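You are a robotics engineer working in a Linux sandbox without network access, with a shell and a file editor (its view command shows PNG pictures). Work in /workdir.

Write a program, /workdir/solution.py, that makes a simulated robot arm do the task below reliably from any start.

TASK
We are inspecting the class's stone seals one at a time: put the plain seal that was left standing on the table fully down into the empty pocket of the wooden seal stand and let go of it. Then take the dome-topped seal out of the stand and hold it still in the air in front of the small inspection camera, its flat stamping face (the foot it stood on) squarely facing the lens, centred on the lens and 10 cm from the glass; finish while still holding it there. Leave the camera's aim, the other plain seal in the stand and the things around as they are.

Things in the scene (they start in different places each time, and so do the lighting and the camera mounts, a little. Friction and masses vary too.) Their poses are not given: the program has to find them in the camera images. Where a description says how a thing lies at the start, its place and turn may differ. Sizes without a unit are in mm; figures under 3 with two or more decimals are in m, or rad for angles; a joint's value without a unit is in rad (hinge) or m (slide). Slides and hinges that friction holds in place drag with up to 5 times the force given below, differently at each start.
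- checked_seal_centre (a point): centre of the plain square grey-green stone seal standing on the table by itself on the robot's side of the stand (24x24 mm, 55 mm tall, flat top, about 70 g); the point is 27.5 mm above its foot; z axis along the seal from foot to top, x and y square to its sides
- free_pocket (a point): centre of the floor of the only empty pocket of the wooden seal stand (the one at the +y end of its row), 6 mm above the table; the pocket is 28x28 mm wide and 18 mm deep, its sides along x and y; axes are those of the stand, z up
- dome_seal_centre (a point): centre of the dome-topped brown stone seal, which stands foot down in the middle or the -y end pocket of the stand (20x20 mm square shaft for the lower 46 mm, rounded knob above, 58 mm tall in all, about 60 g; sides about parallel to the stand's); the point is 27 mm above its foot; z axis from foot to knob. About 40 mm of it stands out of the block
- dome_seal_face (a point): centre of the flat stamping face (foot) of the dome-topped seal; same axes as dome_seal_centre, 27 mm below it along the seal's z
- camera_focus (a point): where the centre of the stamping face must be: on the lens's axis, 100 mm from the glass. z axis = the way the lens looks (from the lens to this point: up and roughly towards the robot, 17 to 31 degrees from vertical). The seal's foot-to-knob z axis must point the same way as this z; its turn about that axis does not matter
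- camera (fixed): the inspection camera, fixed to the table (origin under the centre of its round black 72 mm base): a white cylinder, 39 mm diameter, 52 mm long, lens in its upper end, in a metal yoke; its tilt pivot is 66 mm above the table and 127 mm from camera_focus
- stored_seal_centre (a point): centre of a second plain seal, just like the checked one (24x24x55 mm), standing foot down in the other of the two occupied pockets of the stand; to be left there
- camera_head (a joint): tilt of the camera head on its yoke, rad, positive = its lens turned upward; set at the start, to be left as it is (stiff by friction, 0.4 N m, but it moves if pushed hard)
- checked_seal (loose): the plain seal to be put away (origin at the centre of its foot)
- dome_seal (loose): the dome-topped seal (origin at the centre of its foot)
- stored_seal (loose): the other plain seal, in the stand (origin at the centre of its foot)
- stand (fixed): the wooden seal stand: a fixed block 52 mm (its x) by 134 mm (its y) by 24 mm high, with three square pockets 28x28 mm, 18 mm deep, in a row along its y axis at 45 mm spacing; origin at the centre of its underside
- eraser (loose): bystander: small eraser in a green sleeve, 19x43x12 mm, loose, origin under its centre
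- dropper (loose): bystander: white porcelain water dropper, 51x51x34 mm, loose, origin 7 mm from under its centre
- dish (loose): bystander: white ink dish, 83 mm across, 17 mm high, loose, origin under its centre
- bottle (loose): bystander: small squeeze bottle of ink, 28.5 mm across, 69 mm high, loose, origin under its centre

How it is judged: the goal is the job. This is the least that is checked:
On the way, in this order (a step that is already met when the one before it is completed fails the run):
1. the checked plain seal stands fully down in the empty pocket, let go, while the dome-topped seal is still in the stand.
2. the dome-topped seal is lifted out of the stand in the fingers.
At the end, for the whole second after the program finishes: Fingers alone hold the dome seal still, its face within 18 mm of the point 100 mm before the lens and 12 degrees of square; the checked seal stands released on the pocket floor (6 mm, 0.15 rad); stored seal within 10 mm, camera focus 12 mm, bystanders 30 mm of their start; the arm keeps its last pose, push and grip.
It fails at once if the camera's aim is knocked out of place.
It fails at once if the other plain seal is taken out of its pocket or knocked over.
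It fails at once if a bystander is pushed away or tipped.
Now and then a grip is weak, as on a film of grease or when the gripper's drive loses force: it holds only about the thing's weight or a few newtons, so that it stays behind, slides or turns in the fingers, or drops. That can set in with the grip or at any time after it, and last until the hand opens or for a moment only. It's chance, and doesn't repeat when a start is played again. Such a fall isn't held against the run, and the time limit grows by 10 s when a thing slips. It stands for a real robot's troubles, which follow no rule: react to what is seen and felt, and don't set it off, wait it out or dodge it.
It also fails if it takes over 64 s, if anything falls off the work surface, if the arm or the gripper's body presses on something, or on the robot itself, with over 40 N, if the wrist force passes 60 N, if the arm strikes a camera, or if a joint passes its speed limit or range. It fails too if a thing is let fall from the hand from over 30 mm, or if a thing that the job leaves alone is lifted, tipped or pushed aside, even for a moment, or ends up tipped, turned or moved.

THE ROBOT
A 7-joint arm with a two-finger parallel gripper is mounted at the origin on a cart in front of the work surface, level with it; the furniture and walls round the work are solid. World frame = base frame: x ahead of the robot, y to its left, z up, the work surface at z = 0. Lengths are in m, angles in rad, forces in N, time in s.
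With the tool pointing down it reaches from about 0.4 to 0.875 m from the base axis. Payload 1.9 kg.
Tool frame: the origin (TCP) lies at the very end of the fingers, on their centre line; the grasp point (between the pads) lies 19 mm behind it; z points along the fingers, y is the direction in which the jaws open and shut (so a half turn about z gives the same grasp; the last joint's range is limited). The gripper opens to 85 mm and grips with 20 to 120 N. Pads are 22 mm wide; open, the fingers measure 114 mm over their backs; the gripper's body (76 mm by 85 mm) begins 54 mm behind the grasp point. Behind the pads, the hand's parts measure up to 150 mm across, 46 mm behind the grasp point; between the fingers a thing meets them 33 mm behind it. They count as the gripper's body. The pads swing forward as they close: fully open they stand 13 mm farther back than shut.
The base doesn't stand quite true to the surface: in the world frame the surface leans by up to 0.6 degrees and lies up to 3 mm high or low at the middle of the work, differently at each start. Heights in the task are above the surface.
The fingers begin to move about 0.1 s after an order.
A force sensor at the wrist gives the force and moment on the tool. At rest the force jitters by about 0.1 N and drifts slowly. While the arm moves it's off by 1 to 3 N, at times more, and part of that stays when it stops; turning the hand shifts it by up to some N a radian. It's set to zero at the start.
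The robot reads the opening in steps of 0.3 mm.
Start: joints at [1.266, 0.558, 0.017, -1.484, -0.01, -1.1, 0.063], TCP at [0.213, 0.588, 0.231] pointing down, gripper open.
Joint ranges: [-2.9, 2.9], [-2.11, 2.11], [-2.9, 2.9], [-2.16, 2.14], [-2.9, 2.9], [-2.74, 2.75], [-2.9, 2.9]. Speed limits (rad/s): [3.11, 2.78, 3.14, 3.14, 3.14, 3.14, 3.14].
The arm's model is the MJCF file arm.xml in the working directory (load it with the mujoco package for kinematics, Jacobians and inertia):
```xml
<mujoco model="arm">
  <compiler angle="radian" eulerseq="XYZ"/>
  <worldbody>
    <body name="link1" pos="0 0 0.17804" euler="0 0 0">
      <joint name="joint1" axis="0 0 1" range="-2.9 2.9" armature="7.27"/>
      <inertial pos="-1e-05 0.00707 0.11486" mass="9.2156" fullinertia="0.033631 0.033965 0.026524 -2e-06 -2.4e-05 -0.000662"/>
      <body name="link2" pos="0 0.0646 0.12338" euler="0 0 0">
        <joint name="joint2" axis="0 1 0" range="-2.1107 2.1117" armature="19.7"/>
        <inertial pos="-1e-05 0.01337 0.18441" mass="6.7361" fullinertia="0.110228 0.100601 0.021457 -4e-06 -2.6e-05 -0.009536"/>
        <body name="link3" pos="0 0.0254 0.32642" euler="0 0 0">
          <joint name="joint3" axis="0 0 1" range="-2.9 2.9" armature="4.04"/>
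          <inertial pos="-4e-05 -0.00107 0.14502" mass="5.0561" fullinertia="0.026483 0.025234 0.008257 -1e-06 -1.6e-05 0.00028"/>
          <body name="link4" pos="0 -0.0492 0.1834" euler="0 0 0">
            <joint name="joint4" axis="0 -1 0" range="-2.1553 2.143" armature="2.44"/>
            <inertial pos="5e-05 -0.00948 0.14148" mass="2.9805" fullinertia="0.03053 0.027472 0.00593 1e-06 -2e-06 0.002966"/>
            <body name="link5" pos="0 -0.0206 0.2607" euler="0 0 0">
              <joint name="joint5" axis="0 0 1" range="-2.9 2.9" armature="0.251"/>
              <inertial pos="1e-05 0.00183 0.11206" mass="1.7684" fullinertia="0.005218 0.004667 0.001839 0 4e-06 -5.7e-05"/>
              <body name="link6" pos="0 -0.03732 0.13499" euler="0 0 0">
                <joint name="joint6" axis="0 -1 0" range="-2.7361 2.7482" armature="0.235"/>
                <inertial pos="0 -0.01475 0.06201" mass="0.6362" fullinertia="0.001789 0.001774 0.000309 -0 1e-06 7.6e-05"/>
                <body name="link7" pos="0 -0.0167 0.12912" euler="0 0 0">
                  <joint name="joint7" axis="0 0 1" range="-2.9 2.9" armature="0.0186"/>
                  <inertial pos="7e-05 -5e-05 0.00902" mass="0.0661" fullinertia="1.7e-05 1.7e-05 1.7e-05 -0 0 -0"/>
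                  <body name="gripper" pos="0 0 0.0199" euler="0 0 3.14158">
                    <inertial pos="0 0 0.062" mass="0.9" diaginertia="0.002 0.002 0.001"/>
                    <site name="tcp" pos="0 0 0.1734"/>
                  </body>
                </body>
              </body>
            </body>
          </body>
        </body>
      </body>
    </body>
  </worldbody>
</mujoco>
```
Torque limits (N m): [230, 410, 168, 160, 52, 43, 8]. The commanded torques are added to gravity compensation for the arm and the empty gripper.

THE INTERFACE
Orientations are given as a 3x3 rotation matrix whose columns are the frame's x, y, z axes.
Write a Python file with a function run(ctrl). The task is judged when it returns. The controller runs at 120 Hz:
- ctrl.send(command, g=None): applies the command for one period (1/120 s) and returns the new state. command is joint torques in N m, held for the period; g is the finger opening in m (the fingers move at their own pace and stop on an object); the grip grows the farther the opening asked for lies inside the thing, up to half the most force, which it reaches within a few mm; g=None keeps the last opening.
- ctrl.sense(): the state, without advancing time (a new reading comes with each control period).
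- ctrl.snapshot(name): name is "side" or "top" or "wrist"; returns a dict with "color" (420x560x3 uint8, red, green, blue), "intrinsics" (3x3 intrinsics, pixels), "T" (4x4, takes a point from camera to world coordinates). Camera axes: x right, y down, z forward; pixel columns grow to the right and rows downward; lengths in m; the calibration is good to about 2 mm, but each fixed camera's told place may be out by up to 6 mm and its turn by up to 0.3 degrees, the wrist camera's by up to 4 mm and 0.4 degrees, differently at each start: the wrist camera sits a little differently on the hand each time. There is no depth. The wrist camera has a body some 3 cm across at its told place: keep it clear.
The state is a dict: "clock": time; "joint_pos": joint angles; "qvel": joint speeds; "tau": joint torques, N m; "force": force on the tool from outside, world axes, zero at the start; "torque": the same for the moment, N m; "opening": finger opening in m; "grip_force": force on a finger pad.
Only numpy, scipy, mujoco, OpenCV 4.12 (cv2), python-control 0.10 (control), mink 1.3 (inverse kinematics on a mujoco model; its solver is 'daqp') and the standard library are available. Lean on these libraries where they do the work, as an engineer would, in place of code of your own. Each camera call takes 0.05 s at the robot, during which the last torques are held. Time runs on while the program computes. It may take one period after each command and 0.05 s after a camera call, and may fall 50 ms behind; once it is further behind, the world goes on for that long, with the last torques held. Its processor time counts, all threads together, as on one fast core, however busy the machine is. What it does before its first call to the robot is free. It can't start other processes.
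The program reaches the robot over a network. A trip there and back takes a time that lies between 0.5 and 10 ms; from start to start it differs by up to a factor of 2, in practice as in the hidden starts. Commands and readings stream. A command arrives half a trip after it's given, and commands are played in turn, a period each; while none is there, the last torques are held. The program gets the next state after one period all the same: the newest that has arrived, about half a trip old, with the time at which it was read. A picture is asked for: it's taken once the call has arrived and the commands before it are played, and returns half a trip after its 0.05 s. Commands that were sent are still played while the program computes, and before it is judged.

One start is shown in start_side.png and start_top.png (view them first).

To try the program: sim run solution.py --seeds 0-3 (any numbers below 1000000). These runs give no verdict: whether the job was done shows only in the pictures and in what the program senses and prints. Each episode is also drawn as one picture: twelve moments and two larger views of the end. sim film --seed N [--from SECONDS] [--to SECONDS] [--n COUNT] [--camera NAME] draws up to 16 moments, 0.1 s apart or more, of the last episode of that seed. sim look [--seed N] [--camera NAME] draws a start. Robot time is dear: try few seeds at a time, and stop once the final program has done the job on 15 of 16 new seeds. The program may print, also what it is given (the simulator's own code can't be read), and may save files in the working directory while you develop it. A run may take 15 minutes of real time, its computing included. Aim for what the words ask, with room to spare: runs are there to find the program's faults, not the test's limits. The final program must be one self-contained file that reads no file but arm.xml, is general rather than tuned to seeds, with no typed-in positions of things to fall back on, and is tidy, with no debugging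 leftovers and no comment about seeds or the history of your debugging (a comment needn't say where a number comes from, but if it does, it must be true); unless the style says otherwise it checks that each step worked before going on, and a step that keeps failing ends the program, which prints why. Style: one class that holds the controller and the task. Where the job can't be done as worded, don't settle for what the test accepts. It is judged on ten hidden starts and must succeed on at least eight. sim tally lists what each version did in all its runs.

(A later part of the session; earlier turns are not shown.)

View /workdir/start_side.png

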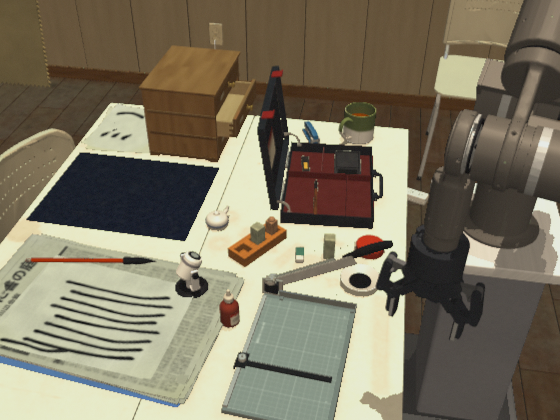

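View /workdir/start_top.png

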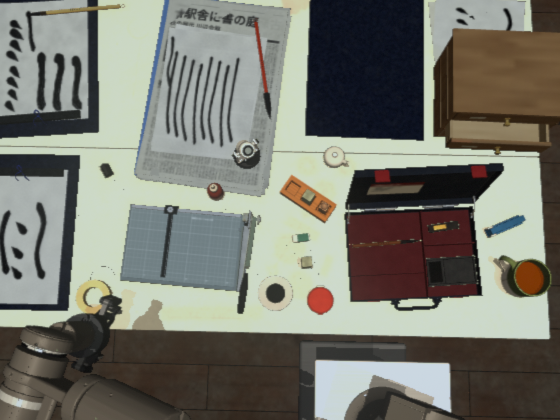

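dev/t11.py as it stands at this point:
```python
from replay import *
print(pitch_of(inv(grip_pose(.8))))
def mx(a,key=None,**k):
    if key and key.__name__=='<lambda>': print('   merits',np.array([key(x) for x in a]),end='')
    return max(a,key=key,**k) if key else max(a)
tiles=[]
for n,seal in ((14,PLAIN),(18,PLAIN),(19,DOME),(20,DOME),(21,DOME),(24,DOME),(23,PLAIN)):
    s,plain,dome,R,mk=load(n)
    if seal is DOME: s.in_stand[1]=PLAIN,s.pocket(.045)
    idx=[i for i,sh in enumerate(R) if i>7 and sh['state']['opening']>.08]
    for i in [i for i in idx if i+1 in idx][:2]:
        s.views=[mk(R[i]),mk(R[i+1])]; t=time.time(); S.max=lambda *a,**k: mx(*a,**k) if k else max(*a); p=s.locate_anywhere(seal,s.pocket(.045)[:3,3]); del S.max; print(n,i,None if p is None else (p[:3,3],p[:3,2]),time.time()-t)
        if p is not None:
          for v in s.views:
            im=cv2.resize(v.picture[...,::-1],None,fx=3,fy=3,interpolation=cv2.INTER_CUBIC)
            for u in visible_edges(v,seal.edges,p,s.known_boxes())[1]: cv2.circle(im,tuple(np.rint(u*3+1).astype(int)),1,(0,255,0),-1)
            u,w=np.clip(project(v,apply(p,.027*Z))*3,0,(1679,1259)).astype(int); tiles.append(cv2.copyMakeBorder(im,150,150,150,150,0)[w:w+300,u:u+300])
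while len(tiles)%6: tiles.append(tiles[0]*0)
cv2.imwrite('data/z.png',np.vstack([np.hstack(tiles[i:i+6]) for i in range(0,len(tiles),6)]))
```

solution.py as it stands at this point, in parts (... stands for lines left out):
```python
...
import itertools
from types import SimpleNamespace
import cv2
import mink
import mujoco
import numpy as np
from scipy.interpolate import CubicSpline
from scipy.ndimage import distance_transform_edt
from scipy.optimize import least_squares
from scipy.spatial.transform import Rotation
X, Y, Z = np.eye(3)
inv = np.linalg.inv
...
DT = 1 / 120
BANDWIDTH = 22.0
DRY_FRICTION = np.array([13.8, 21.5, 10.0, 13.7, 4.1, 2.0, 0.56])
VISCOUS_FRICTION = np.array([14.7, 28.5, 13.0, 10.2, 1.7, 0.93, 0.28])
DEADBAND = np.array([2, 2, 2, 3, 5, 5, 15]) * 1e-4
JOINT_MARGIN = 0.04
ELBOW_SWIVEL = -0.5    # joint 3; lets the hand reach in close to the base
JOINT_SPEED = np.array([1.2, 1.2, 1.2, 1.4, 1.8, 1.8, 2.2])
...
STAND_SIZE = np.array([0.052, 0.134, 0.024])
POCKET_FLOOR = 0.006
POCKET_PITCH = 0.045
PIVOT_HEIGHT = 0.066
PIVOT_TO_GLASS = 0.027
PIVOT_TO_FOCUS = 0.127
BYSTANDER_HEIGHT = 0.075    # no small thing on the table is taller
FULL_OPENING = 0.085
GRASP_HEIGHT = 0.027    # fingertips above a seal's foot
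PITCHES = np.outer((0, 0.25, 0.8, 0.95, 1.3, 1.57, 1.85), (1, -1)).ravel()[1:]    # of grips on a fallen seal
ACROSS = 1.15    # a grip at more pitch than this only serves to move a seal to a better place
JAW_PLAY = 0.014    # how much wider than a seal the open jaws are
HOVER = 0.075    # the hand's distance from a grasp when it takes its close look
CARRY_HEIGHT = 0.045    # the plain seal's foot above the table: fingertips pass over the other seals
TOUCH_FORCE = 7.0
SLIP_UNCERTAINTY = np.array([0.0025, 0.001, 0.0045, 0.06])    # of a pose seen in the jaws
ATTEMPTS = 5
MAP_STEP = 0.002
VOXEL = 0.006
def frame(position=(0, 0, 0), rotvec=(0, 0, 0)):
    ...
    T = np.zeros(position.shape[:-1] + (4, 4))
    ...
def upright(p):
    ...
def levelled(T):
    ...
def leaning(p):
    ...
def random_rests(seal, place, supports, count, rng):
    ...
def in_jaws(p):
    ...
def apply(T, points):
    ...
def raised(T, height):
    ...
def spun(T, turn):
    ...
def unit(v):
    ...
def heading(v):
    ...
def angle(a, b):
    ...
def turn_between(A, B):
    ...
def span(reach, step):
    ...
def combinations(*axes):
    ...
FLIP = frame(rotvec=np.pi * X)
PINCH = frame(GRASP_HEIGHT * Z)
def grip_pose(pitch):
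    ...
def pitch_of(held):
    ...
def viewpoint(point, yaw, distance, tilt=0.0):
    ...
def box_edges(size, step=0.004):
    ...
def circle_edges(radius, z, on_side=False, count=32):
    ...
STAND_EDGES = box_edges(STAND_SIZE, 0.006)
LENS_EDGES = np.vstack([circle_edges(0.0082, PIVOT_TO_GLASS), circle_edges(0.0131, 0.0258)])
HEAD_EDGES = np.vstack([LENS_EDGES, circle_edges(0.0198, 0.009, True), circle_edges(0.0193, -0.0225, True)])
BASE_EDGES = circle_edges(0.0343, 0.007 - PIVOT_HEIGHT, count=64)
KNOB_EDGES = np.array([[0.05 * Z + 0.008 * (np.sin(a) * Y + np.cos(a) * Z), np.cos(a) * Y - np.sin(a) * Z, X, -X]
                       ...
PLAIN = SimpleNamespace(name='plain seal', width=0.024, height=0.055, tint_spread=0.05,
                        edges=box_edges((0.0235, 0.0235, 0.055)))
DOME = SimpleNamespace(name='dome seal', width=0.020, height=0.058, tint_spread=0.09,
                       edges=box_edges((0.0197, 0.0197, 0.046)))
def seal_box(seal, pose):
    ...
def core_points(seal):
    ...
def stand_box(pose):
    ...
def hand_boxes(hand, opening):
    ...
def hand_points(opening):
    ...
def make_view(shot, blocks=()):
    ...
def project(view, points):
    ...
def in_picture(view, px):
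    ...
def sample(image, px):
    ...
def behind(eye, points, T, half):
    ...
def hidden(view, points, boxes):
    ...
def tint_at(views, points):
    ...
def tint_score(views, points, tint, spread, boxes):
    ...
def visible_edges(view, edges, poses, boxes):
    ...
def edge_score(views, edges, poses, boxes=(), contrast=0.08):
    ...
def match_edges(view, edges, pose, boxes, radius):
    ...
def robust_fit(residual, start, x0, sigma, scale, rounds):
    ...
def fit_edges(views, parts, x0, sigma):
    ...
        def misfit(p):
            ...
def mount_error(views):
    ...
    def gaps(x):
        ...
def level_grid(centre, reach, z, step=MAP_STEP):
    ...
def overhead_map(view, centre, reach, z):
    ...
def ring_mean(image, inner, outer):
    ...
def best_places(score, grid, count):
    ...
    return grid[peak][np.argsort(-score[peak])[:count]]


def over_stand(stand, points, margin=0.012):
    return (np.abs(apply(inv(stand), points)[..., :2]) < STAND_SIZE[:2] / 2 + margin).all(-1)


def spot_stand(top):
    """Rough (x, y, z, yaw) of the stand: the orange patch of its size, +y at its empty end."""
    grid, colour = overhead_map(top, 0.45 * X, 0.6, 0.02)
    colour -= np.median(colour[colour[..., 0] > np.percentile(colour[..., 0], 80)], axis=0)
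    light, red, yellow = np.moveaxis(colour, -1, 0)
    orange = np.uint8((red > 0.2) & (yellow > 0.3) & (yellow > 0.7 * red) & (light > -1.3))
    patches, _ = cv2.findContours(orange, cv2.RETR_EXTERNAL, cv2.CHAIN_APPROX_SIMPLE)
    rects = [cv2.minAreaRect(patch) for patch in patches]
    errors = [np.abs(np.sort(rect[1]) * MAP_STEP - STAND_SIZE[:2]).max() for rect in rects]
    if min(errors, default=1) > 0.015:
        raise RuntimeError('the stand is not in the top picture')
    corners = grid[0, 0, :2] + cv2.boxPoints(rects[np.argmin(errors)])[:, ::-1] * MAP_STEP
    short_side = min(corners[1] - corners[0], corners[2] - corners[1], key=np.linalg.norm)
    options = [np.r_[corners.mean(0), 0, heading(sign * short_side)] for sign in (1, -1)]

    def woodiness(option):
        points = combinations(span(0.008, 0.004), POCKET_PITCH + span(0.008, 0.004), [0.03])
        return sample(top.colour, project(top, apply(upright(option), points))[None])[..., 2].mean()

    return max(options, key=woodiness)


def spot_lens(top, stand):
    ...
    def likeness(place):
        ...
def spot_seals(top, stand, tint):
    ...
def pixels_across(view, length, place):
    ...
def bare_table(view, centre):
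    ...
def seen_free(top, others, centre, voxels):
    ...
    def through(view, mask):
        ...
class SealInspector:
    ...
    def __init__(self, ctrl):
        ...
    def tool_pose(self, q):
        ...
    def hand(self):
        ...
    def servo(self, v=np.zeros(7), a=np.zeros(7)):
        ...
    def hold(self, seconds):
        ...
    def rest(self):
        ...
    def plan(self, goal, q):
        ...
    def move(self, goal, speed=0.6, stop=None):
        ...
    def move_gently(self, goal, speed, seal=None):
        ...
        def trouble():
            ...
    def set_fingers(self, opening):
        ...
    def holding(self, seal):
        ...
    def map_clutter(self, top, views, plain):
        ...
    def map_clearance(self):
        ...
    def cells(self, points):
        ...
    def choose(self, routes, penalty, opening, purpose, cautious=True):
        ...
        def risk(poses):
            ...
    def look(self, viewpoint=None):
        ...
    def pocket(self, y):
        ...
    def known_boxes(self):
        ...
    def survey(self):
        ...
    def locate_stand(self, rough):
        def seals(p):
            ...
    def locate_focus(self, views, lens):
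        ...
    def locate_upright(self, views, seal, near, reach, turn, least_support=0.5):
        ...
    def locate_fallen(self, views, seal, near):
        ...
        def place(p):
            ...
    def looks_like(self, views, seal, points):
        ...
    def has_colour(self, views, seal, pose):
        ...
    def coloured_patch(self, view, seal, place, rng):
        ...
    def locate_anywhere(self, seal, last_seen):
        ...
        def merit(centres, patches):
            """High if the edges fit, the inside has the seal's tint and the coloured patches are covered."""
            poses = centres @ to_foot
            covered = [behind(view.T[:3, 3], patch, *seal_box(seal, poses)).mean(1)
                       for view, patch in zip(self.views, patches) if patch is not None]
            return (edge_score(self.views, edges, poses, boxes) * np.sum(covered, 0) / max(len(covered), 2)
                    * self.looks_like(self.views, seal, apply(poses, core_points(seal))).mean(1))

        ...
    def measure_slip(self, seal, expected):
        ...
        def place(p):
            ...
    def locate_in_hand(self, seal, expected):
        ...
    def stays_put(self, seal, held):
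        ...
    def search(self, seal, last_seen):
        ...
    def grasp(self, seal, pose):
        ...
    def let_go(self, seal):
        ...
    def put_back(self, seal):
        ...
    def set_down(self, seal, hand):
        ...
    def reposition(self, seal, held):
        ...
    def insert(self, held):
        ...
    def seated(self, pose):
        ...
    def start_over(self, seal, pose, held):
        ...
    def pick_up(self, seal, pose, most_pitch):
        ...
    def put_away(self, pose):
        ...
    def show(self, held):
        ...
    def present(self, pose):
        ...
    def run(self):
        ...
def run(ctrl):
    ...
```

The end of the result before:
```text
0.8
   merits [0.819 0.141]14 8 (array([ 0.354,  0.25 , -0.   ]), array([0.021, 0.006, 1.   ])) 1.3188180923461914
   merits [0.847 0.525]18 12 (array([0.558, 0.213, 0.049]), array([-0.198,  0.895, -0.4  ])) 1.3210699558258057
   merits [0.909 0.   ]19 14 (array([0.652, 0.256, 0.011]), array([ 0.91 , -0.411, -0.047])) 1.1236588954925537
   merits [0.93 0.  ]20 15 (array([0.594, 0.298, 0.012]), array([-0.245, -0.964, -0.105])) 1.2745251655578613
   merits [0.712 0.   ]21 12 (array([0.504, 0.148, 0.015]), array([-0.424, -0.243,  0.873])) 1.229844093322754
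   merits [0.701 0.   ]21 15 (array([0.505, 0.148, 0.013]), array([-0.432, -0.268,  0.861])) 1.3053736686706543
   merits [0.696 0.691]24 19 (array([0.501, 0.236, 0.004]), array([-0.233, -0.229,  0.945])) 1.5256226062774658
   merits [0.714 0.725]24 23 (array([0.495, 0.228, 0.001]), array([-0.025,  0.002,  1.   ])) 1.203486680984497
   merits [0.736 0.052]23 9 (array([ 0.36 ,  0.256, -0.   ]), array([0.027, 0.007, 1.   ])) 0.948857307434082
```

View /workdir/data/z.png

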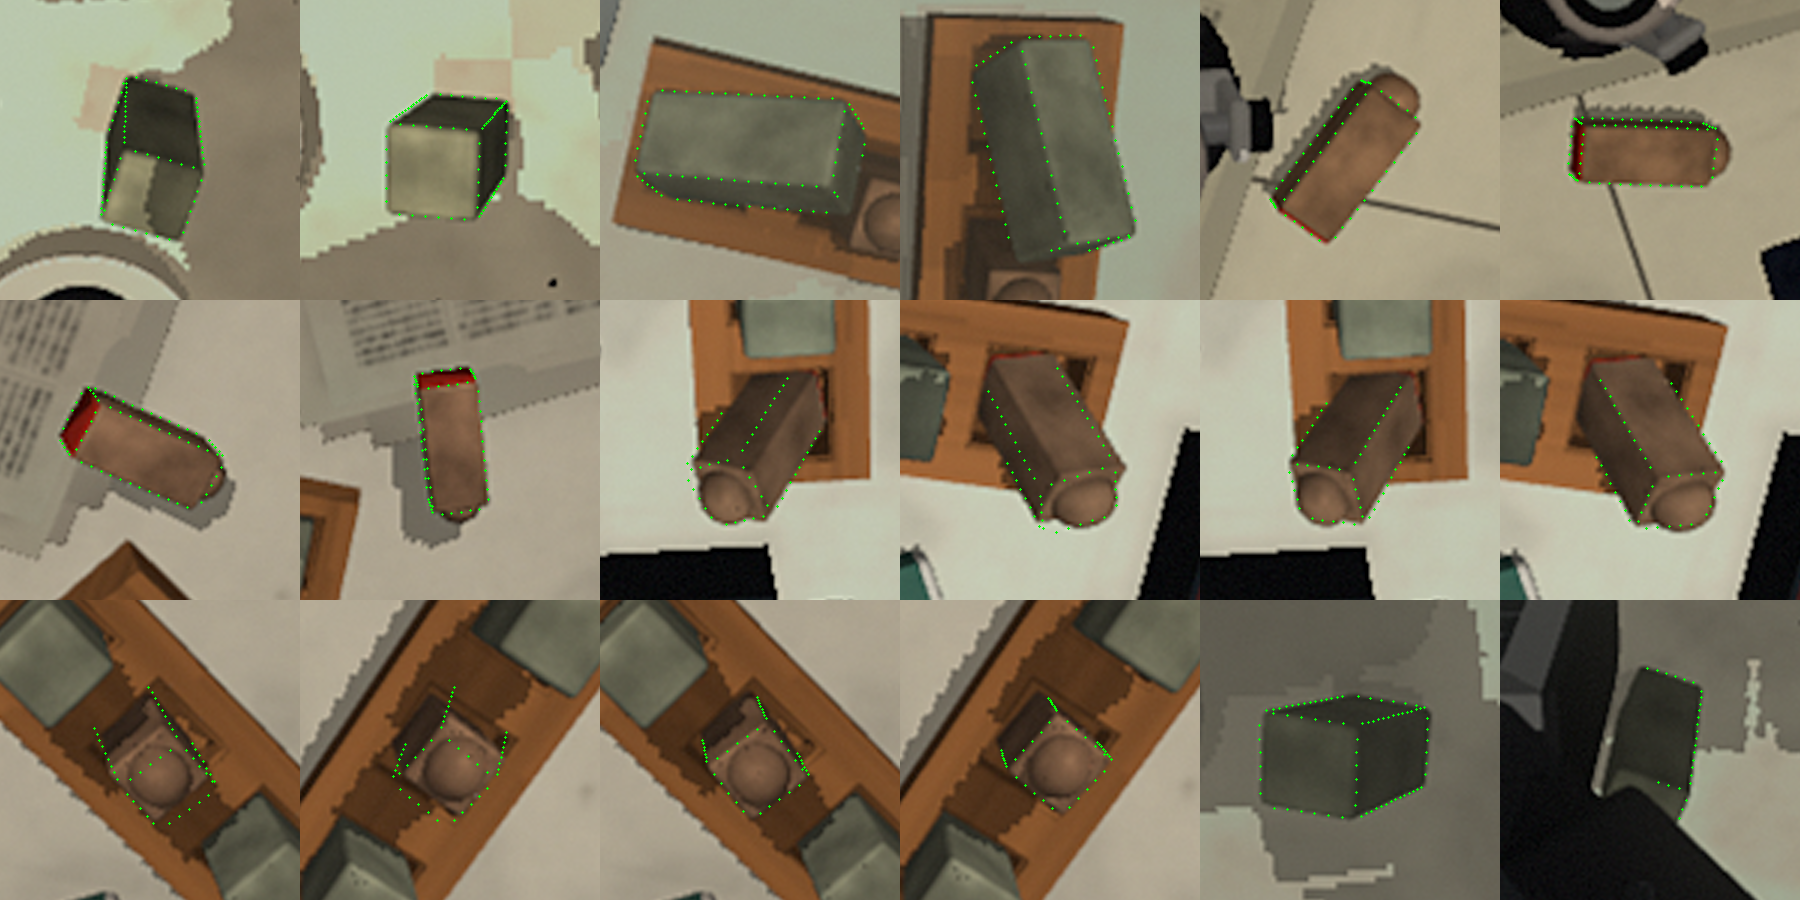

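```bash
cd /workdir; python - <<'E'
s=open('solution.py').read()
def rep(a,b):
    global s
    assert a in s,a
    s=s.replace(a,b)
rep("def spot_stand(top):",'''def in_wood(stand, points, slack=0.002):
    """Which points lie well inside the stand's block, outside its pockets."""
    local = apply(inv(stand), points)
    x, y, z = np.abs(local[..., 0]), np.abs(local[..., 1]), local[..., 2]
    in_pocket = (np.maximum(x, np.minimum(y, np.abs(y - POCKET_PITCH))) < 0.014 + slack) & (z > POCKET_FLOOR - slack)
    return over_stand(stand, points, -slack) & (z < STAND_SIZE[2] - slack) & ~in_pocket


def spot_stand(top):''')
rep("""            return (edge_score(self.views, edges, poses, boxes) * np.sum(covered, 0) / max(len(covered), 2)
""","""            possible = ~in_wood(self.stand, apply(poses, edges[:, 0])).any(1)
            return (possible * edge_score(self.views, edges, poses, boxes) * np.sum(covered, 0) / max(len(covered), 2)
""")
rep("High if the edges fit, the inside has the seal's tint and the coloured patches are covered.","High for possible poses whose edges fit, whose inside has the tint and that cover the patches.")
open('solution.py','w').write(s)
E
python dev/t11.py; cat solution.py | sed -n '1,125p'; awk 'length>120{print FILENAME": "FNR}' solution.py; wc -l solution.py
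```

```bash
cd /workdir; sed -n '/^class Seal/,/# ---- seeing/p' solution.py
```

```bash
cd /workdir; sed -n '/# ---- seeing/,$p' solution.py
```

```text
0.8
   merits [0.819 0.141]14 8 (array([ 0.354,  0.25 , -0.   ]), array([0.021, 0.006, 1.   ])) 1.0706474781036377
   merits [0.757 0.405]18 12 (array([0.556, 0.215, 0.041]), array([-0.137,  0.99 , -0.025])) 1.1024682521820068
   merits [0.909 0.   ]19 14 (array([0.652, 0.256, 0.011]), array([ 0.91 , -0.411, -0.047])) 1.2763900756835938
   merits [0.93 0.  ]20 15 (array([0.594, 0.298, 0.012]), array([-0.245, -0.964, -0.105])) 1.2419486045837402
   merits [0.626 0.   ]21 12 (array([0.505, 0.15 , 0.019]), array([-0.416, -0.229,  0.88 ])) 1.4059219360351562
   merits [0.58 0.  ]21 15 (array([0.506, 0.151, 0.022]), array([-0.421, -0.211,  0.882])) 1.302743673324585
   merits [0.688 0.683]24 19 (array([0.493, 0.229, 0.017]), array([0.061, 0.015, 0.998])) 1.2919836044311523
   merits [0.715 0.704]24 23 (array([0.495, 0.228, 0.001]), array([-0.02 ,  0.008,  1.   ])) 1.2020995616912842
   merits [0.736 0.051]23 9 (array([ 0.36 ,  0.256, -0.   ]), array([0.027, 0.007, 1.   ])) 1.0196542739868164
"""Put the plain seal into the stand, then show the dome seal to the inspection camera.

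The top camera gives rough places. Wrist pictures calibrate the wrist camera's mount and
give exact poses, by fitting edge models of the things to them. Poses are 4x4 matrices;
a seal's frame has its origin at the centre of its foot and z towards its top.
"""
import itertools
from types import SimpleNamespace

import cv2
import mink
import mujoco
import numpy as np
from scipy.interpolate import CubicSpline
from scipy.ndimage import distance_transform_edt
from scipy.optimize import least_squares
from scipy.spatial.transform import Rotation

X, Y, Z = np.eye(3)
inv = np.linalg.inv

# Servo
DT = 1 / 120
BANDWIDTH = 22.0
DRY_FRICTION = np.array([13.8, 21.5, 10.0, 13.7, 4.1, 2.0, 0.56])
VISCOUS_FRICTION = np.array([14.7, 28.5, 13.0, 10.2, 1.7, 0.93, 0.28])
DEADBAND = np.array([2, 2, 2, 3, 5, 5, 15]) * 1e-4
JOINT_MARGIN = 0.04
ELBOW_SWIVEL = -0.5    # joint 3; lets the hand reach in close to the base
JOINT_SPEED = np.array([1.2, 1.2, 1.2, 1.4, 1.8, 1.8, 2.2])

# Scene and task
STAND_SIZE = np.array([0.052, 0.134, 0.024])
POCKET_FLOOR = 0.006
POCKET_PITCH = 0.045
PIVOT_HEIGHT = 0.066
PIVOT_TO_GLASS = 0.027
PIVOT_TO_FOCUS = 0.127
BYSTANDER_HEIGHT = 0.075    # no small thing on the table is taller
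FULL_OPENING = 0.085
GRASP_HEIGHT = 0.027    # fingertips above a seal's foot
PITCHES = np.outer((0, 0.25, 0.8, 0.95, 1.3, 1.57, 1.85), (1, -1)).ravel()[1:]    # of grips on a fallen seal
ACROSS = 1.15    # a grip at more pitch than this only serves to move a seal to a better place
JAW_PLAY = 0.014    # how much wider than a seal the open jaws are
HOVER = 0.075    # the hand's distance from a grasp when it takes its close look
CARRY_HEIGHT = 0.045    # the plain seal's foot above the table: fingertips pass over the other seals
TOUCH_FORCE = 7.0
SLIP_UNCERTAINTY = np.array([0.0025, 0.001, 0.0045, 0.06])    # of a pose seen in the jaws
ATTEMPTS = 5
MAP_STEP = 0.002
VOXEL = 0.006


# ---------------------------------------------------------------- geometry

def frame(position=(0, 0, 0), rotvec=(0, 0, 0)):
    """Pose, or stack of poses, from position and rotation vector."""
    position, rotvec = np.broadcast_arrays(np.array(position, float), np.array(rotvec, float))
    T = np.zeros(position.shape[:-1] + (4, 4))
    T[..., :3, :3] = Rotation.from_rotvec(rotvec.copy()).as_matrix()
    T[..., :3, 3], T[..., 3, 3] = position, 1
    return T


def upright(p):
    """Pose from (x, y, z, yaw)."""
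    p = np.asarray(p)
    return frame(p[..., :3], p[..., 3:] * Z)


def levelled(T):
    return upright([*T[:3, 3], heading(T[:3, 0])])


def leaning(p):
    """Pose from (x, y, z, turn about x, turn about y)."""
    p = np.asarray(p)
    return frame(p[..., :3], p[..., 3:4] * X + p[..., 4:5] * Y)


def random_rests(seal, place, supports, count, rng):
    """Centre poses of a seal that stands, lies or leans near a place, on supports of the given heights."""
    elevation = rng.choice([0, 0, 0, np.pi / 2, np.pi / 2, 1.25, 1.0, 0.7, 0.35, -0.35, -0.7], count)
    roll = rng.uniform(-0.8, 0.8, count) * np.abs(np.sin(elevation))
    lift = (seal.height * np.abs(np.sin(elevation)) + seal.width * np.cos(elevation)) / 2
    centres = np.c_[place[:2] + rng.normal(0, 0.006, (count, 2)), rng.choice(supports, count) + lift]
    headed = spun(frame(centres), rng.uniform(-np.pi, np.pi, count))
    return spun(headed @ frame(rotvec=np.outer(np.pi / 2 - elevation, Y)), roll)


def in_jaws(p):
    """Pose from (x, y, z, turn about y), the way a thing can turn between the pads."""
    p = np.asarray(p)
    return frame(p[..., :3], p[..., 3:] * Y)


def apply(T, points):
    return points @ T[..., :3, :3].swapaxes(-1, -2) + (T[..., None, :3, 3] if T.ndim > 2 else T[:3, 3])


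def raised(T, height):
    return frame(height * Z) @ T


def spun(T, turn):
    return T @ frame(rotvec=np.multiply.outer(turn, Z))


def unit(v):
    return v / (np.linalg.norm(v, axis=-1, keepdims=True) + 1e-12)


def heading(v):
    return np.arctan2(v[1], v[0])


def angle(a, b):
    return np.arccos(np.clip(a @ b, -1, 1))


def turn_between(A, B):
    return Rotation.from_matrix(B[..., :3, :3] @ A[..., :3, :3].swapaxes(-1, -2)).as_rotvec()


def span(reach, step):
1134 solution.py
```

```text
class SealInspector:
    """Servos the arm and carries out the task."""

    def __init__(self, ctrl):
        self.ctrl = ctrl
        self.model = mujoco.MjModel.from_xml_path('arm.xml')
        self.model.opt.gravity[:] = 0    # the robot compensates gravity itself
        self.data = mujoco.MjData(self.model)
        self.ik = mink.Configuration(self.model)
        self.tool_task = mink.FrameTask('tcp', 'site', position_cost=1.0, orientation_cost=0.5)
        self.posture_task = mink.PostureTask(self.model, cost=[1e-3, 1e-3, 1e-2, 1e-3, 1e-3, 1e-3, 1e-3])
        self.last_joint_limit = self.model.jnt_range[6, 1] - JOINT_MARGIN
        self.model.jnt_limited[6] = False    # plan() keeps this joint in range
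        self.limits = [mink.ConfigurationLimit(self.model, min_distance_from_limits=JOINT_MARGIN)]
        self.state = ctrl.sense()
        self.q = self.state['joint_pos'].copy()    # joint reference
        self.boost = np.zeros(7)
        self.opening = FULL_OPENING
        self.mount = np.eye(4)    # correction to the wrist camera's told pose
        self.stand = self.focus = None
        self.in_stand = []    # (seal, pose) of the seals that are to stay where they are
        self.viewpoints = []    # tool poses of the survey pictures
        self.views = []    # pictures that show the wanted seal where it now is
        self.tints = {}
        self.taken_from = None    # tool pose at the latest grasp
        self.voxels = self.clutter = self.solid = self.clearance = None

    # ---- motion

    def tool_pose(self, q):
        self.ik.update(q)
        return self.ik.get_transform_frame_to_world('tcp', 'site').as_matrix()

    @property
    def hand(self):
        return self.tool_pose(self.state['joint_pos'])

    def servo(self, v=np.zeros(7), a=np.zeros(7)):
        """One period of computed-torque control about self.q, with friction compensation."""
        q, speed = self.state['joint_pos'], self.state['qvel']
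        error = self.q - 2 * DT * v - q    # the reading is older than the reference
        self.data.qpos[:], self.data.qvel[:] = q, v
        self.data.qacc[:] = a + BANDWIDTH ** 2 * error + 1.6 * BANDWIDTH * (v - speed)
        mujoco.mj_inverse(self.model, self.data)
        # Dry friction is countered in the wanted direction, and more so while a joint sticks.
        wanted = (v / 12 + error) / DEADBAND
        stuck = (np.abs(speed) < 0.004) & (np.abs(wanted) > 1.3)
        self.boost = np.where(stuck, np.minimum(self.boost + 6 * DT, 0.8), 0.3 * self.boost)
        share = np.where(np.abs(v) > 0.002, 1.0, 0.8) + self.boost
        friction = VISCOUS_FRICTION * v + DRY_FRICTION * share * np.clip(wanted, -1, 1)
        self.state = self.ctrl.send(self.data.qfrc_inverse + friction, self.opening)

    def hold(self, seconds):
        for _ in range(round(seconds / DT)):
            self.servo()

    def rest(self):
        """Settle, then leave the arm to its friction, which holds it while the program computes."""
        for _ in range(60):
            self.servo()
            if np.abs(self.state['qvel']).max() < 0.01:
                break
        for _ in range(3):
            self.state = self.ctrl.send(np.zeros(7), self.opening)

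    def plan(self, goal, q):
        """Joint knots along the straight way from q to the goal pose, or None if it can't be followed.

        The fingers swing the shortest way; the last joint adds the twist, whichever way its range allows.
        """
        start, knots = self.tool_pose(q), [q]
        shift = goal[:3, 3] - start[:3, 3]
        swing = unit(np.cross(start[:3, 2], goal[:3, 2])) * angle(start[:3, 2], goal[:3, 2])
        twist = heading((inv(frame(rotvec=swing) @ start) @ goal)[:3, 0])
        count = int(max(np.linalg.norm(shift) / 0.04, np.linalg.norm(swing) / 0.2, abs(twist) / 0.4)) + 3
        swivel = np.clip(ELBOW_SWIVEL - q[2], -np.linalg.norm(shift), np.linalg.norm(shift))
        steps = np.linspace(0, 1, count + 1)
        for s in steps[1:]:
            pose = frame(start[:3, 3] + s * shift, s * swing) @ frame(-start[:3, 3]) @ start
            self.tool_task.set_target(mink.SE3.from_matrix(pose))
            for _ in range(8):
                self.posture_task.set_target(np.r_[self.ik.q[:2], q[2] + s * swivel, self.ik.q[3:]])
                step = mink.solve_ik(self.ik, [self.tool_task, self.posture_task], 1.0, 'daqp', limits=self.limits)
                self.ik.integrate_inplace(step, 1.0)
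                if np.abs(step).max() < 2e-3:
                    break
            missed = np.abs(self.tool_task.compute_error(self.ik)).max() > 1e-3
            if missed or np.abs(self.ik.q - knots[-1]).max() > 0.6:
                return None
            knots.append(self.ik.q)
        knots = np.array(knots)
        last = (knots[-1, 6] + twist + np.pi) % (2 * np.pi) - np.pi
        knots[:, 6] += steps * (last - knots[-1, 6])
        return knots if np.abs(knots[:, 6]).max() < self.last_joint_limit else None

    def move(self, goal, speed=0.6, stop=None):
        """Move the tool straight to a pose. Returns False if stop() ended the move early."""
        knots = self.plan(goal, self.q)
        if knots is None:
            raise RuntimeError(f'the arm cannot reach {goal[:3, 3].round(3)}')
        path = CubicSpline(np.linspace(0, 1, len(knots)), knots)
        rates = np.abs(path(path.x, 1)).max(0)
        distance = np.linalg.norm(goal[:3, 3] - self.tool_pose(self.q)[:3, 3])
        duration = max(1.875 * distance / speed, 1.875 * (rates / JOINT_SPEED).max(),
                       1.8 * np.sqrt(distance), 0.9 * np.sqrt(rates.max()), 0.25)
        t, pace, braking = 0.0, 1.0, False
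        while t < 1 and pace > 0:
            braking = braking or bool(stop and stop())
            if braking:
                pace = max(pace - DT / max(0.4 * distance / duration, DT), 0)
            t = min(t + pace * DT / duration, 1)
            s = t ** 3 * (10 - 15 * t + 6 * t * t)    # minimum jerk
            ds = 30 * (t * (1 - t)) ** 2 * pace / duration
            dds = 60 * t * (1 - t) * (1 - 2 * t) * (pace / duration) ** 2
            self.q = path(s)
            self.servo(path(s, 1) * ds, path(s, 2) * ds ** 2 + path(s, 1) * dds)
        return not braking

    def move_gently(self, goal, speed, seal=None):
        """Move, but stop if the wrist feels a touch or the seal leaves the fingers. Returns whether it arrived."""
        self.hold(0.05)
        before, start = self.state['force'], self.hand[:3, 3]

        def trouble():
            force = self.state['force']
            touch = np.linalg.norm(force - before) > TOUCH_FORCE and np.linalg.norm(force) > np.linalg.norm(before)
            return touch or (seal and not self.holding(seal))

        if self.move(goal, speed, trouble):
            return True
        self.q = self.state['joint_pos'].copy()
        self.move(frame(0.0005 * unit(start - self.hand[:3, 3])) @ self.hand)    # take the load off
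        return False

    def set_fingers(self, opening):
        """Order an opening and wait until the fingers have stopped."""
        self.opening = opening
        self.hold(0.15)
        for _ in range(20):
            before = self.state['opening']
            self.hold(0.07)
            if abs(self.state['opening'] - before) < 4e-4:
                break

    def holding(self, seal):
        return abs(self.state['opening'] - seal.width) < 0.003

    # ---- keeping clear

    def map_clutter(self, top, views, plain):
        """Mark the space that may hold things other than the stand and the seals."""
        centre = self.stand[:3, 3]
        levels = np.arange(VOXEL / 2, 0.3, VOXEL)
        self.voxels = level_grid(centre, 0.3, centre[2], VOXEL)[:, :, None] + np.outer(levels, Z)
        at_seal = np.linalg.norm((self.voxels - plain[:3, 3])[..., :2], axis=-1) < 0.03
        self.clutter = ~(seen_free(top, views, centre, self.voxels) | over_stand(self.stand, self.voxels) | at_seal)

    def map_clearance(self):
        """Mark the things whose shapes are known, and find each voxel's distance to these and the clutter."""
        head = self.focus @ frame(-PIVOT_TO_FOCUS * Z)
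        yoke = upright([*head[:2, 3], 0.04, heading(head[:3, 2])])
        camera = [(head, np.array([0.026, 0.026, 0.034])), (yoke, np.array([0.018, 0.043, 0.043]))]
        self.solid = np.zeros_like(self.clutter)
        for T, half in camera + self.known_boxes():
            self.solid |= (np.abs(apply(inv(T), self.voxels)) < half + 0.001).all(-1)
        self.clearance = distance_transform_edt(~(self.solid | self.clutter), VOXEL)
        self.clearance[..., -1] = 1    # the space above the map counts as free

    def cells(self, points):
        index = np.rint((points - self.voxels[0, 0, 0]) / VOXEL).astype(int)
        return tuple(np.moveaxis(index.clip(0, np.array(self.solid.shape) - 1), -1, 0))

    def choose(self, routes, penalty, opening, purpose, cautious=True):
        """Index of the route, a row of tool poses, that the arm can follow and that keeps clearest.

        No route may meet a known thing. If cautious, the hand may lean far only into space seen to be free.
        """
        points = hand_points(opening)

        def risk(poses):
            cells = self.cells(apply(poses, points))
            closeness = np.exp(-self.clearance[cells] / 0.007).mean(-1)
            unseen = (self.clearance[cells] == 0) & (self.voxels[cells][..., 2] > BYSTANDER_HEIGHT)
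            blind = cautious & (poses[..., 2, 2] > -0.85) & (unseen.mean(-1) > 0.07)
            return np.where(self.solid[cells].any(-1) | blind, np.inf, 2.7 * closeness)

        cost, totals = np.array(penalty, float), {}
        for poses in routes.swapaxes(0, 1)[::-1]:
            alive = np.isfinite(cost)
            cost[alive] += risk(poses[alive])
        for index in np.argsort(cost)[:min(np.isfinite(cost).sum(), 100)]:
            legs = [self.q[None]]
            for goal in routes[index]:
                legs.append(self.plan(goal, legs[-1][-1]))
                if legs[-1] is None:
                    break
            else:
                on_the_way = risk(np.array([self.tool_pose(q) for q in np.vstack(legs)[2:]])).max()
                effort = sum(len(leg) * np.abs(np.diff(leg, axis=0)).max() for leg in legs[1:])
                if np.isfinite(on_the_way):
                    totals[index] = cost[index] + on_the_way + 0.02 * effort
            if len(totals) == 4:
                break
        if not totals:
            raise RuntimeError(f'the arm has no way to {purpose}')
        return min(totals, key=totals.get)

    # ---- seeing
```

```text
    # ---- seeing

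    def look(self, viewpoint=None):
        """Take a wrist picture, from here or from a given tool pose."""
        if viewpoint is not None:
            self.move(viewpoint)
        self.rest()
        shot = self.ctrl.snapshot('wrist')
        self.state = self.ctrl.sense()
        view = make_view(shot, hand_boxes(self.hand, self.state['opening']))
        view.T = view.T @ self.mount
        return view

    def pocket(self, y):
        """Pose of a seal in a pocket, turned so that the jaws grip it across the stand."""
        return spun(self.stand @ frame((0, y, POCKET_FLOOR)), np.pi / 2)

    def known_boxes(self):
        return [stand_box(self.stand)] + [seal_box(*placed) for placed in self.in_stand]

    def survey(self):
        """Find the stand and the inspection camera's focus. Returns the poses of the plain and the dome seal."""
        top, side = (make_view(self.ctrl.snapshot(name)) for name in ('top', 'side'))
        rough = spot_stand(top)
        stand = upright(rough)
        tints = {y: tint_at([top], apply(stand, np.array([[0, y, 0.055]]))) for y in (0, -POCKET_PITCH)}
        stored_y, dome_y = sorted(tints, key=lambda y: tints[y][0])
        places = spot_seals(top, stand, tints[stored_y])
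        lens, pocket = spot_lens(top, stand), apply(stand, POCKET_PITCH * Y)

        self.viewpoints = [viewpoint(lens - 0.03 * Z, 1.57, 0.15, tilt=0.3),
                           viewpoint(lens - 0.03 * Z, 0.2, 0.14),
                           viewpoint((lens + pocket) / 2, 1.2, 0.2),
                           viewpoint(pocket, 0.2, 0.19),
                           viewpoint((rough[:3] + pocket + places[0] * [1, 1, 0]) / 3, 1.57, 0.19)]
        views = [self.look(pose) for pose in self.viewpoints]
        self.mount = mount_error(views)
        for view in views:
            view.T = view.T @ self.mount
        self.views = views[2:]

        self.locate_stand(rough)
        self.locate_focus(views[:3], lens)
        self.tints = {seal.name: tint_at(self.views, apply(self.pocket(y), core_points(seal)[-2:]))
                      for seal, y in ((PLAIN, stored_y), (DOME, dome_y))}
        self.in_stand = [(PLAIN, self.pocket(stored_y))]
        dome = self.locate_upright(self.views, DOME, self.pocket(dome_y), 0.004, 0.26)
        if dome is None:
            raise RuntimeError('the dome seal was not found in the stand')
        self.in_stand.append((DOME, dome))
        for place in (places - rough[:3]) * [1, 1, 0] + self.stand[:3, 3]:
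            plain = self.locate_upright(self.views, PLAIN, frame(place), 0.016, np.pi / 4)
            if plain is not None:
                break
        else:
            raise RuntimeError('the plain seal was not found on the table')

        self.map_clutter(top, [side, *views], plain)
        self.map_clearance()
        return plain, dome

    def locate_stand(self, rough):
        def seals(p):
            return [(upright(p) @ frame((0, -POCKET_PITCH / 2, 0.043)), np.array([0.014, 0.037, 0.02]))]

        guesses = rough + combinations(span(0.016, 0.002), span(0.016, 0.002), [0], span(0.04, 0.04))
        best = guesses[edge_score(self.views, STAND_EDGES[::2], upright(guesses), seals(rough), 0.3).argmax()]
        fit, support = fit_edges(self.views, [(STAND_EDGES, upright, seals(best))], best, [0.01, 0.01, 0.003, 0.1])
        if support < 0.5:
            raise RuntimeError('the stand was not found in the wrist pictures')
        self.stand = upright(fit)

    def locate_focus(self, views, lens):
        """Find the lens, then the lean of the head behind it, and from these the focus pose."""
        towards_robot = 0.42 * np.cross(Z, unit(-lens * [1, 1, 0]))
        places = lens + combinations(span(0.018, 0.0015), span(0.018, 0.0015), span(0.003, 0.003))
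        to_pivot = frame(-PIVOT_TO_GLASS * Z)
        lens = places[edge_score(views, LENS_EDGES[::3], frame(places, towards_robot) @ to_pivot, (), 0.3).argmax()]
        leans = towards_robot + combinations(span(0.36, 0.03), span(0.36, 0.03), [0])
        heads = frame(lens, leans) @ to_pivot
        best = (edge_score(views, HEAD_EDGES, heads) + edge_score(views, BASE_EDGES, frame(heads[:, :3, 3]))).argmax()
        head_box = heads[best], np.array([0.02, 0.02, 0.026])
        parts = [(HEAD_EDGES, leaning, ()), (BASE_EDGES, lambda p: frame(p[:3]), [head_box])]
        fit, support = fit_edges(views, parts, np.r_[heads[best, :3, 3], leans[best, :2]], [0.005] * 3 + [0.2] * 2)
        self.focus = leaning(fit) @ frame(PIVOT_TO_FOCUS * Z)
        if support < 0.45 or not 12 < np.degrees(angle(self.focus[:3, 2], Z)) < 36:
            raise RuntimeError('the inspection camera was not found in the wrist pictures')

    def locate_upright(self, views, seal, near, reach, turn, least_support=0.5):
        """Pose of an upright seal within reach and turn of a guess, or None."""
        boxes = self.known_boxes()
        guesses = combinations(span(reach, 0.002), span(reach, 0.002), [0], span(turn, 0.13))
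        best = guesses[edge_score(views, seal.edges[::2], near @ upright(guesses), boxes).argmax()]
        parts = [(seal.edges, lambda p: near @ upright(p), boxes)]
        fit, support = fit_edges(views, parts, best, [0.005, 0.005, 0.001, 0.2])
        pose = near @ upright(fit)
        return pose if support > least_support and self.has_colour(views, seal, pose) else None

    def locate_fallen(self, views, seal, near):
        """Pose of a seal in any attitude close to a guess, or None."""
        centre = near @ frame(seal.height / 2 * Z)

        def place(p):
            return centre @ frame(p[:3], p[3:]) @ frame(-seal.height / 2 * Z)

        fit, support = fit_edges(views, [(seal.edges, place, self.known_boxes())], np.zeros(6), [0.003] * 3 + [0.1] * 3)
        return place(fit) if support > 0.5 and self.has_colour(views, seal, place(fit)) else None

    def looks_like(self, views, seal, points):
        """How well each point has the seal's tint. The seals that stay in the stand don't count."""
        others = [(T, half + 0.004) for T, half in self.known_boxes()[1:]]
        return tint_score(views, points, self.tints[seal.name], seal.tint_spread, others)

    def has_colour(self, views, seal, pose):
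        return np.sort(self.looks_like(views, seal, apply(pose, core_points(seal))[None])[0])[-2] > 0.4

    def coloured_patch(self, view, seal, place, rng):
        """Points on the table behind the patch of the seal's tint near a place, as one view sees it."""
        eye = view.T[:3, 3]
        spot = project(view, place)
        grid = level_grid(eye + (place - eye) * eye[2] / (eye[2] - place[2]), 0.07, 0)
        likeness = cv2.blur(self.looks_like([view], seal, grid), (3, 3))
        mask = np.uint8(likeness > max(0.75 * likeness.max(), 0.4))
        _, labels = cv2.connectedComponents(cv2.morphologyEx(mask, cv2.MORPH_OPEN, np.ones((3, 3))))
        points, labels = grid[labels > 0], labels[labels > 0]
        if len(points) < 30:
            return None
        nearest = labels[np.linalg.norm(project(view, points) - spot, axis=1).argmin()]
        return rng.choice(points[labels == nearest], 40)

    def locate_anywhere(self, seal, last_seen):
        """Pose of a seal however it has come to rest near where it was last seen, or None."""
        boxes, rng, to_foot = self.known_boxes(), np.random.default_rng(0), frame(-seal.height / 2 * Z)
        edges = np.vstack([seal.edges[::2], KNOB_EDGES]) if seal is DOME else seal.edges[::2]
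        grid = level_grid(last_seen, 0.2, 0)
        score = np.max([ring_mean(self.looks_like(self.views, seal, grid + z * Z), 0, 0.01)
                        for z in (0.015, 0.04)], 0)

        def merit(centres, patches):
            """High for possible poses whose edges fit, whose inside has the tint and that cover the patches."""
            poses = centres @ to_foot
            covered = [behind(view.T[:3, 3], patch, *seal_box(seal, poses)).mean(1)
                       for view, patch in zip(self.views, patches) if patch is not None]
            possible = ~in_wood(self.stand, apply(poses, edges[:, 0])).any(1)
            return (possible * edge_score(self.views, edges, poses, boxes) * np.sum(covered, 0) / max(len(covered), 2)
                    * self.looks_like(self.views, seal, apply(poses, core_points(seal))).mean(1))

        results = []
        for place in best_places(score, grid, 2):
            patches = [self.coloured_patch(view, seal, place + 0.025 * Z, rng) for view in self.views]
            supports = [0, 0.006, 0.014, STAND_SIZE[2]] if over_stand(self.stand, place) else [0, 0.004]
            guesses = random_rests(seal, place, self.stand[2, 3] + np.array(supports), 3000, rng)
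            pockets = np.array([self.pocket(y) for y in span(POCKET_PITCH, POCKET_PITCH)]) @ inv(to_foot)
            seats = upright(combinations(span(0.004, 0.002), span(0.004, 0.002), [0], span(0.15, 0.15)))
            guesses = np.vstack([guesses, *(pockets[:, None] @ seats)])
            for spread in (1, 0.8, 0.6, 0.4, 0.25):
                best = guesses[np.argsort(-merit(guesses, patches))[:25]]
                nudges = frame(rng.normal(0, 0.002 * spread, (625, 3)), rng.normal(0, 0.13 * spread, (625, 3)))
                guesses = np.vstack([best, np.repeat(best, 25, 0) @ nudges])
            merits = merit(guesses, patches)
            results.append((merits.max(), guesses[merits.argmax()] @ to_foot))
        score, pose = max(results, key=lambda result: result[0])
        return self.locate_fallen(self.views, seal, pose) if score > 0.45 else None

    def measure_slip(self, seal, expected):
        """How far the held seal is from its expected pose, as in_jaws parameters, and their edge support."""
        view, boxes = self.look(), self.known_boxes()
        pinch = self.hand @ expected @ PINCH

        def place(p):
            return pinch @ in_jaws(p) @ inv(PINCH)

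        guesses = combinations(span(0.008, 0.002), [0], np.arange(-0.028, 0.017, 0.002), span(0.4, 0.1))
        score = edge_score([view], seal.edges, place(guesses), boxes)
        best = guesses[(score - np.linalg.norm(guesses * [4, 0, 2, 0.1], axis=1)).argmax()]
        slip, support = fit_edges([view], [(seal.edges, place, boxes)], best, [0.002, 0.0005, 0.002, 0.05])
        return slip * [1, 0, 1, 1], support * self.holding(seal)    # the jaws centre it along y

    def locate_in_hand(self, seal, expected):
        """Pose of the held seal in the tool frame, or None if it isn't seen well between the pads."""
        slip, support = self.measure_slip(seal, expected)
        if support > 0.45 and (np.abs(slip) < SLIP_UNCERTAINTY).all():
            return expected
        held = expected @ PINCH @ in_jaws(slip) @ inv(PINCH)
        return held if support > 0.6 and inv(held)[2, 3] < GRASP_HEIGHT + 0.014 else None

    def stays_put(self, seal, held):
        """Whether two pictures show the seal where expected in the fingers, and not creeping."""
        first, support = self.measure_slip(seal, held)
        grip = self.state['grip_force']
        self.hold(0.3)
        second, later_support = self.measure_slip(seal, held)
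        return (min(support, later_support) > 0.45 and self.state['grip_force'] > 0.7 * grip
                and (np.abs(second) < 1.5 * SLIP_UNCERTAINTY).all()
                and (np.abs(second - first) < 0.4 * SLIP_UNCERTAINTY).all())

    def search(self, seal, last_seen):
        """Find a lost seal from the survey's viewpoints."""
        self.move(raised(self.hand, max(0.16 - self.hand[2, 3], 0)))
        self.opening = FULL_OPENING
        viewpoints = sorted(self.viewpoints, key=lambda pose: np.linalg.norm((pose[:3, 3] - last_seen)[:2]))
        self.views = [self.look(viewpoints[0])]
        for pose in viewpoints[1:]:
            self.views.append(self.look(pose))
            found = self.locate_anywhere(seal, last_seen)
            if found is not None:
                break
        else:
            raise RuntimeError(f'the {seal.name} is lost')
        if seal is PLAIN:
            # Its ends look alike: the foot is the lower one or, as it topples over its foot, the nearer one.
            ends = found, found @ frame(seal.height * Z) @ FLIP
            if abs(found[2, 2]) > 0.6:
                return min(ends, key=lambda T: T[2, 3])
            return min(ends, key=lambda T: np.linalg.norm((T[:3, 3] - last_seen)[:2]))
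        return found

    # ---- handling

    def grasp(self, seal, pose):
        """Choose a grip, take a close look and close on the seal. Returns its pose in the tool frame, or None."""
        standing = pose[2, 2] > 0.99
        # A grip is a quarter turn about the seal's axis and a pitch of the hand away from that axis.
        options = combinations(np.arange(4) * np.pi / 2, (0, 0.2, -0.2) if standing else PITCHES)
        grips = grip_pose(options[:, 1])
        hands = spun(pose, options[:, 0]) @ grips
        usable = (np.abs(hands[:, 2, 1]) < 0.6) & (hands[:, 2, 2] < -0.55)
        if standing:    # jaws across the stand, or on the table along the free strip in front of it
            usable &= hands[:, :3, 0] @ (self.stand[:3, 1] if over_stand(self.stand, pose[:3, 3]) else Y) > 0.62
        options, grips, hands = options[usable], grips[usable], hands[usable]
        back = frame(-HOVER * Z)
        pitches = np.abs(options[:, 1])
        penalty = 0.1 * pitches + np.minimum(pitches, 1) ** 4 + 10 * (pitches > ACROSS)
        best = self.choose(np.stack([hands @ back, hands], 1), penalty, seal.width + JAW_PLAY, f'grasp the {seal.name}')

        self.opening = seal.width + 0.03
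        views, pose = [self.look(hands[best] @ back), *self.views], spun(pose, options[best, 0])
        if standing:
            pose = self.locate_upright(views, seal, levelled(pose), 0.006, 0.13)
        else:
            pose = self.locate_fallen(views, seal, pose)
        if pose is None:
            return None
        hand = pose @ grips[best]
        hand = raised(hand, max(self.stand[2, 3] + 0.013 - hand[2, 3], 0))
        self.opening = seal.width + JAW_PLAY
        if not (self.move_gently(hand @ frame(-0.045 * Z), 0.15) and self.move_gently(hand, 0.06)):
            return None
        self.set_fingers(seal.width - 0.01)
        self.taken_from = hand
        return inv(hand) @ pose if self.holding(seal) else None

    def let_go(self, seal):
        """Open the jaws and draw back along the fingers or, where the arm can't, straight up."""
        self.set_fingers(seal.width + JAW_PLAY)
        back = self.hand @ frame(-0.07 * Z)
        self.move(back if self.plan(back, self.q) is not None else raised(self.hand, 0.07))

    def put_back(self, seal):
        """If the seal is still in the fingers, set it down where it was taken from."""
        if np.linalg.norm((self.hand - self.taken_from)[:2, 3]) > 0.005:
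            for pose in (self.hand, self.taken_from):
                if self.holding(seal):
                    self.move_gently(raised(pose, max(0.125 - pose[2, 3], 0)), 0.15, seal)
        if self.holding(seal) and not self.set_down(seal, self.taken_from):
            if self.holding(seal) and np.linalg.norm((self.hand - self.taken_from)[:3, 3]) > 0.055:
                raise RuntimeError(f'the {seal.name} cannot be set down again')

    def set_down(self, seal, hand):
        """Lower the held seal to this tool pose and on until its support is felt. Returns whether it got there."""
        if self.hand[2, 3] > hand[2, 3] + 0.05 and not self.move_gently(raised(hand, 0.025), 0.12, seal):
            return False
        if not self.move_gently(raised(hand, 0.004), 0.04, seal):
            return False
        self.move_gently(raised(hand, -0.004), 0.01, seal)
        return True

    def reposition(self, seal, held):
        """Set a seal that was picked up lying down on a clear spot, for a better grip. Returns its pose or None.

        Gripped at a slant, it is stood upright. Gripped straight across, it is laid where a slanted grip has room.
        """
        pitch = pitch_of(held)
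        across = abs(pitch) > ACROSS
        poses = self.stand @ upright(combinations(span(0.175, 0.025), span(0.075, 0.025), [0], span(3, 0.25)))
        if across:
            poses = poses @ frame(seal.width / 2 * Z, -np.sign(pitch) * np.pi / 2 * Y)
        poses = poses[self.clearance[self.cells(apply(poses, core_points(seal)))].min(1) > 0.025]
        lifted = raised(self.hand, 0.1 - self.hand[2, 3])
        hands = poses @ inv(held)
        if across:
            next_grips = poses @ grip_pose(np.sign(pitch) * 0.8)
        else:
            quarters = np.round(np.arctan2(poses[:, 0, 0], poses[:, 1, 0]) / (np.pi / 2))
            next_grips = spun(poses, quarters * np.pi / 2) @ grip_pose(0)
        route = [np.broadcast_to(lifted, hands.shape), raised(hands, 0.08), hands,
                 next_grips @ frame(-HOVER * Z), next_grips]
        turns = np.linalg.norm(turn_between(lifted, hands), axis=1)
        best = self.choose(np.stack(route, 1), 0.03 * turns, seal.width + JAW_PLAY, f'set the {seal.name} down')
        if self.move_gently(lifted, 0.25, seal) and self.move_gently(route[1][best], 0.25, seal):
            held = self.locate_in_hand(seal, held)
            if held is not None and self.set_down(seal, poses[best] @ inv(held)):
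                return poses[best]
        return None

    def insert(self, held):
        """Carry the plain seal low to the empty pocket and lower it in. Returns whether it went in."""
        pocket, start = self.pocket(POCKET_PITCH), self.hand @ held
        above = raised(pocket, CARRY_HEIGHT - POCKET_FLOOR)
        way = [upright([*start[:2, 3], above[2, 3], heading(start[:3, 0])]), above]
        local = apply(inv(self.stand), start[:3, 3])
        if local[1] < POCKET_PITCH - 0.01:    # go round the seals in the stand
            way.insert(1, above @ frame((-0.01, -np.sign(local[0]) * 0.042, 0)))
        for pose in way:
            if not self.move_gently(pose @ inv(held), 0.15, PLAIN):
                return False
            held = self.locate_in_hand(PLAIN, held)
            if held is None:
                return False
        rim = STAND_SIZE[2] - POCKET_FLOOR
        for shift in (0, 0.002, -0.002):    # the jaws don't centre the seal along the row
            target = pocket @ frame(shift * X)
            if not self.move_gently(raised(target, rim + 0.004) @ inv(held), 0.1, PLAIN):
                return False
            if self.move_gently(raised(target, rim - 0.005) @ inv(held), 0.015, PLAIN):
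                self.set_down(PLAIN, target @ inv(held))
                return True
            self.move(raised(self.hand, 0.008))
            held = self.locate_in_hand(PLAIN, held)
            if held is None:
                return False
        return False

    def seated(self, pose):
        offset = apply(inv(self.pocket(POCKET_PITCH)), pose[:3, 3])
        return np.abs(offset).max() < 0.004 and pose[2, 2] > 0.995

    def start_over(self, seal, pose, held):
        """After a failed try, empty the hand and find the seal again."""
        if held is not None:
            self.put_back(seal)
        last_seen = pose[:3, 3] if held is None else self.hand[:3, 3]
        self.let_go(seal)
        if pose[2, 2] > 0.99 and np.linalg.norm((last_seen - pose[:3, 3])[:2]) < 0.02:
            self.views = [self.look()]
            still_there = self.locate_upright(self.views, seal, levelled(pose), 0.008, 0.26, least_support=0.75)
            if still_there is not None:
                return still_there
        return self.search(seal, last_seen)

    def pick_up(self, seal, pose, most_pitch):
        """Grip the seal at no more than this pitch from its axis. Returns its pose in the tool frame.

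        Returns None if the plain seal turns out to stand in its pocket already.
        """
        for _ in range(ATTEMPTS):
            if seal is PLAIN and self.seated(pose):
                return None
            held = self.grasp(seal, pose)
            if held is not None and abs(pitch_of(held)) <= most_pitch:
                return held
            better = None if held is None else self.reposition(seal, held)
            if better is None:
                pose = self.start_over(seal, pose, held)
            else:
                self.let_go(seal)
                pose, self.views = better, []
        raise RuntimeError(f'the {seal.name} could not be picked up')

    def put_away(self, pose):
        """Get the plain seal into the empty pocket."""
        pocket = self.pocket(POCKET_PITCH)
        for _ in range(ATTEMPTS):
            held = self.pick_up(PLAIN, pose, 0.3)
            if held is None:
                return
            if not self.insert(held):
                pose = self.start_over(PLAIN, pose, held)
                continue
            self.let_go(PLAIN)
            pose = self.locate_upright([self.look()], PLAIN, pocket, 0.002, 0.13)
            if pose is None or not self.seated(pose):
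                pose = self.search(PLAIN, pocket[:3, 3])
            if self.seated(pose):
                return
        raise RuntimeError('the plain seal could not be put into the pocket')

    def show(self, held):
        """Bring the held dome seal to the focus. Returns whether it is seen to stay there."""
        if not self.move_gently(raised(self.hand, 0.12 - (self.hand @ held)[2, 3]), 0.15, DOME):
            return False
        goals = spun(self.focus, np.arange(24) * np.pi / 12)
        hands = goals @ inv(held)
        penalty = 0.7 * np.linalg.norm(turn_between(self.hand, hands), axis=1) + 5 * hands[:, 2, 2]
        goal = goals[self.choose(hands[:, None], penalty, DOME.width, 'show the dome seal', cautious=False)]
        for _ in range(ATTEMPTS):
            held = self.locate_in_hand(DOME, held)
            if held is None or not self.move_gently(goal @ inv(held), 0.2, DOME):
                return False
            if self.stays_put(DOME, held):
                return True
        return False

    def present(self, pose):
        """Get the dome seal in front of the lens."""
        for _ in range(ATTEMPTS):
            held = self.pick_up(DOME, pose, ACROSS)
            if self.show(held):
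                return
            pose = self.start_over(DOME, pose, held)
        raise RuntimeError('the dome seal could not be held in front of the lens')

    def run(self):
        plain, dome = self.survey()
        survey_views = self.views
        self.put_away(plain)
        self.in_stand[1] = PLAIN, self.pocket(POCKET_PITCH)    # the dome seal is to move now, the plain one to stay
        self.map_clearance()
        self.views = survey_views
        self.present(dome)
        self.hold(0.1)
        print('Done: the plain seal is in the pocket and the dome seal is held at the focus.')


def run(ctrl):
    try:
        SealInspector(ctrl).run()
    except RuntimeError as reason:
        print('Stopped:', reason)
```

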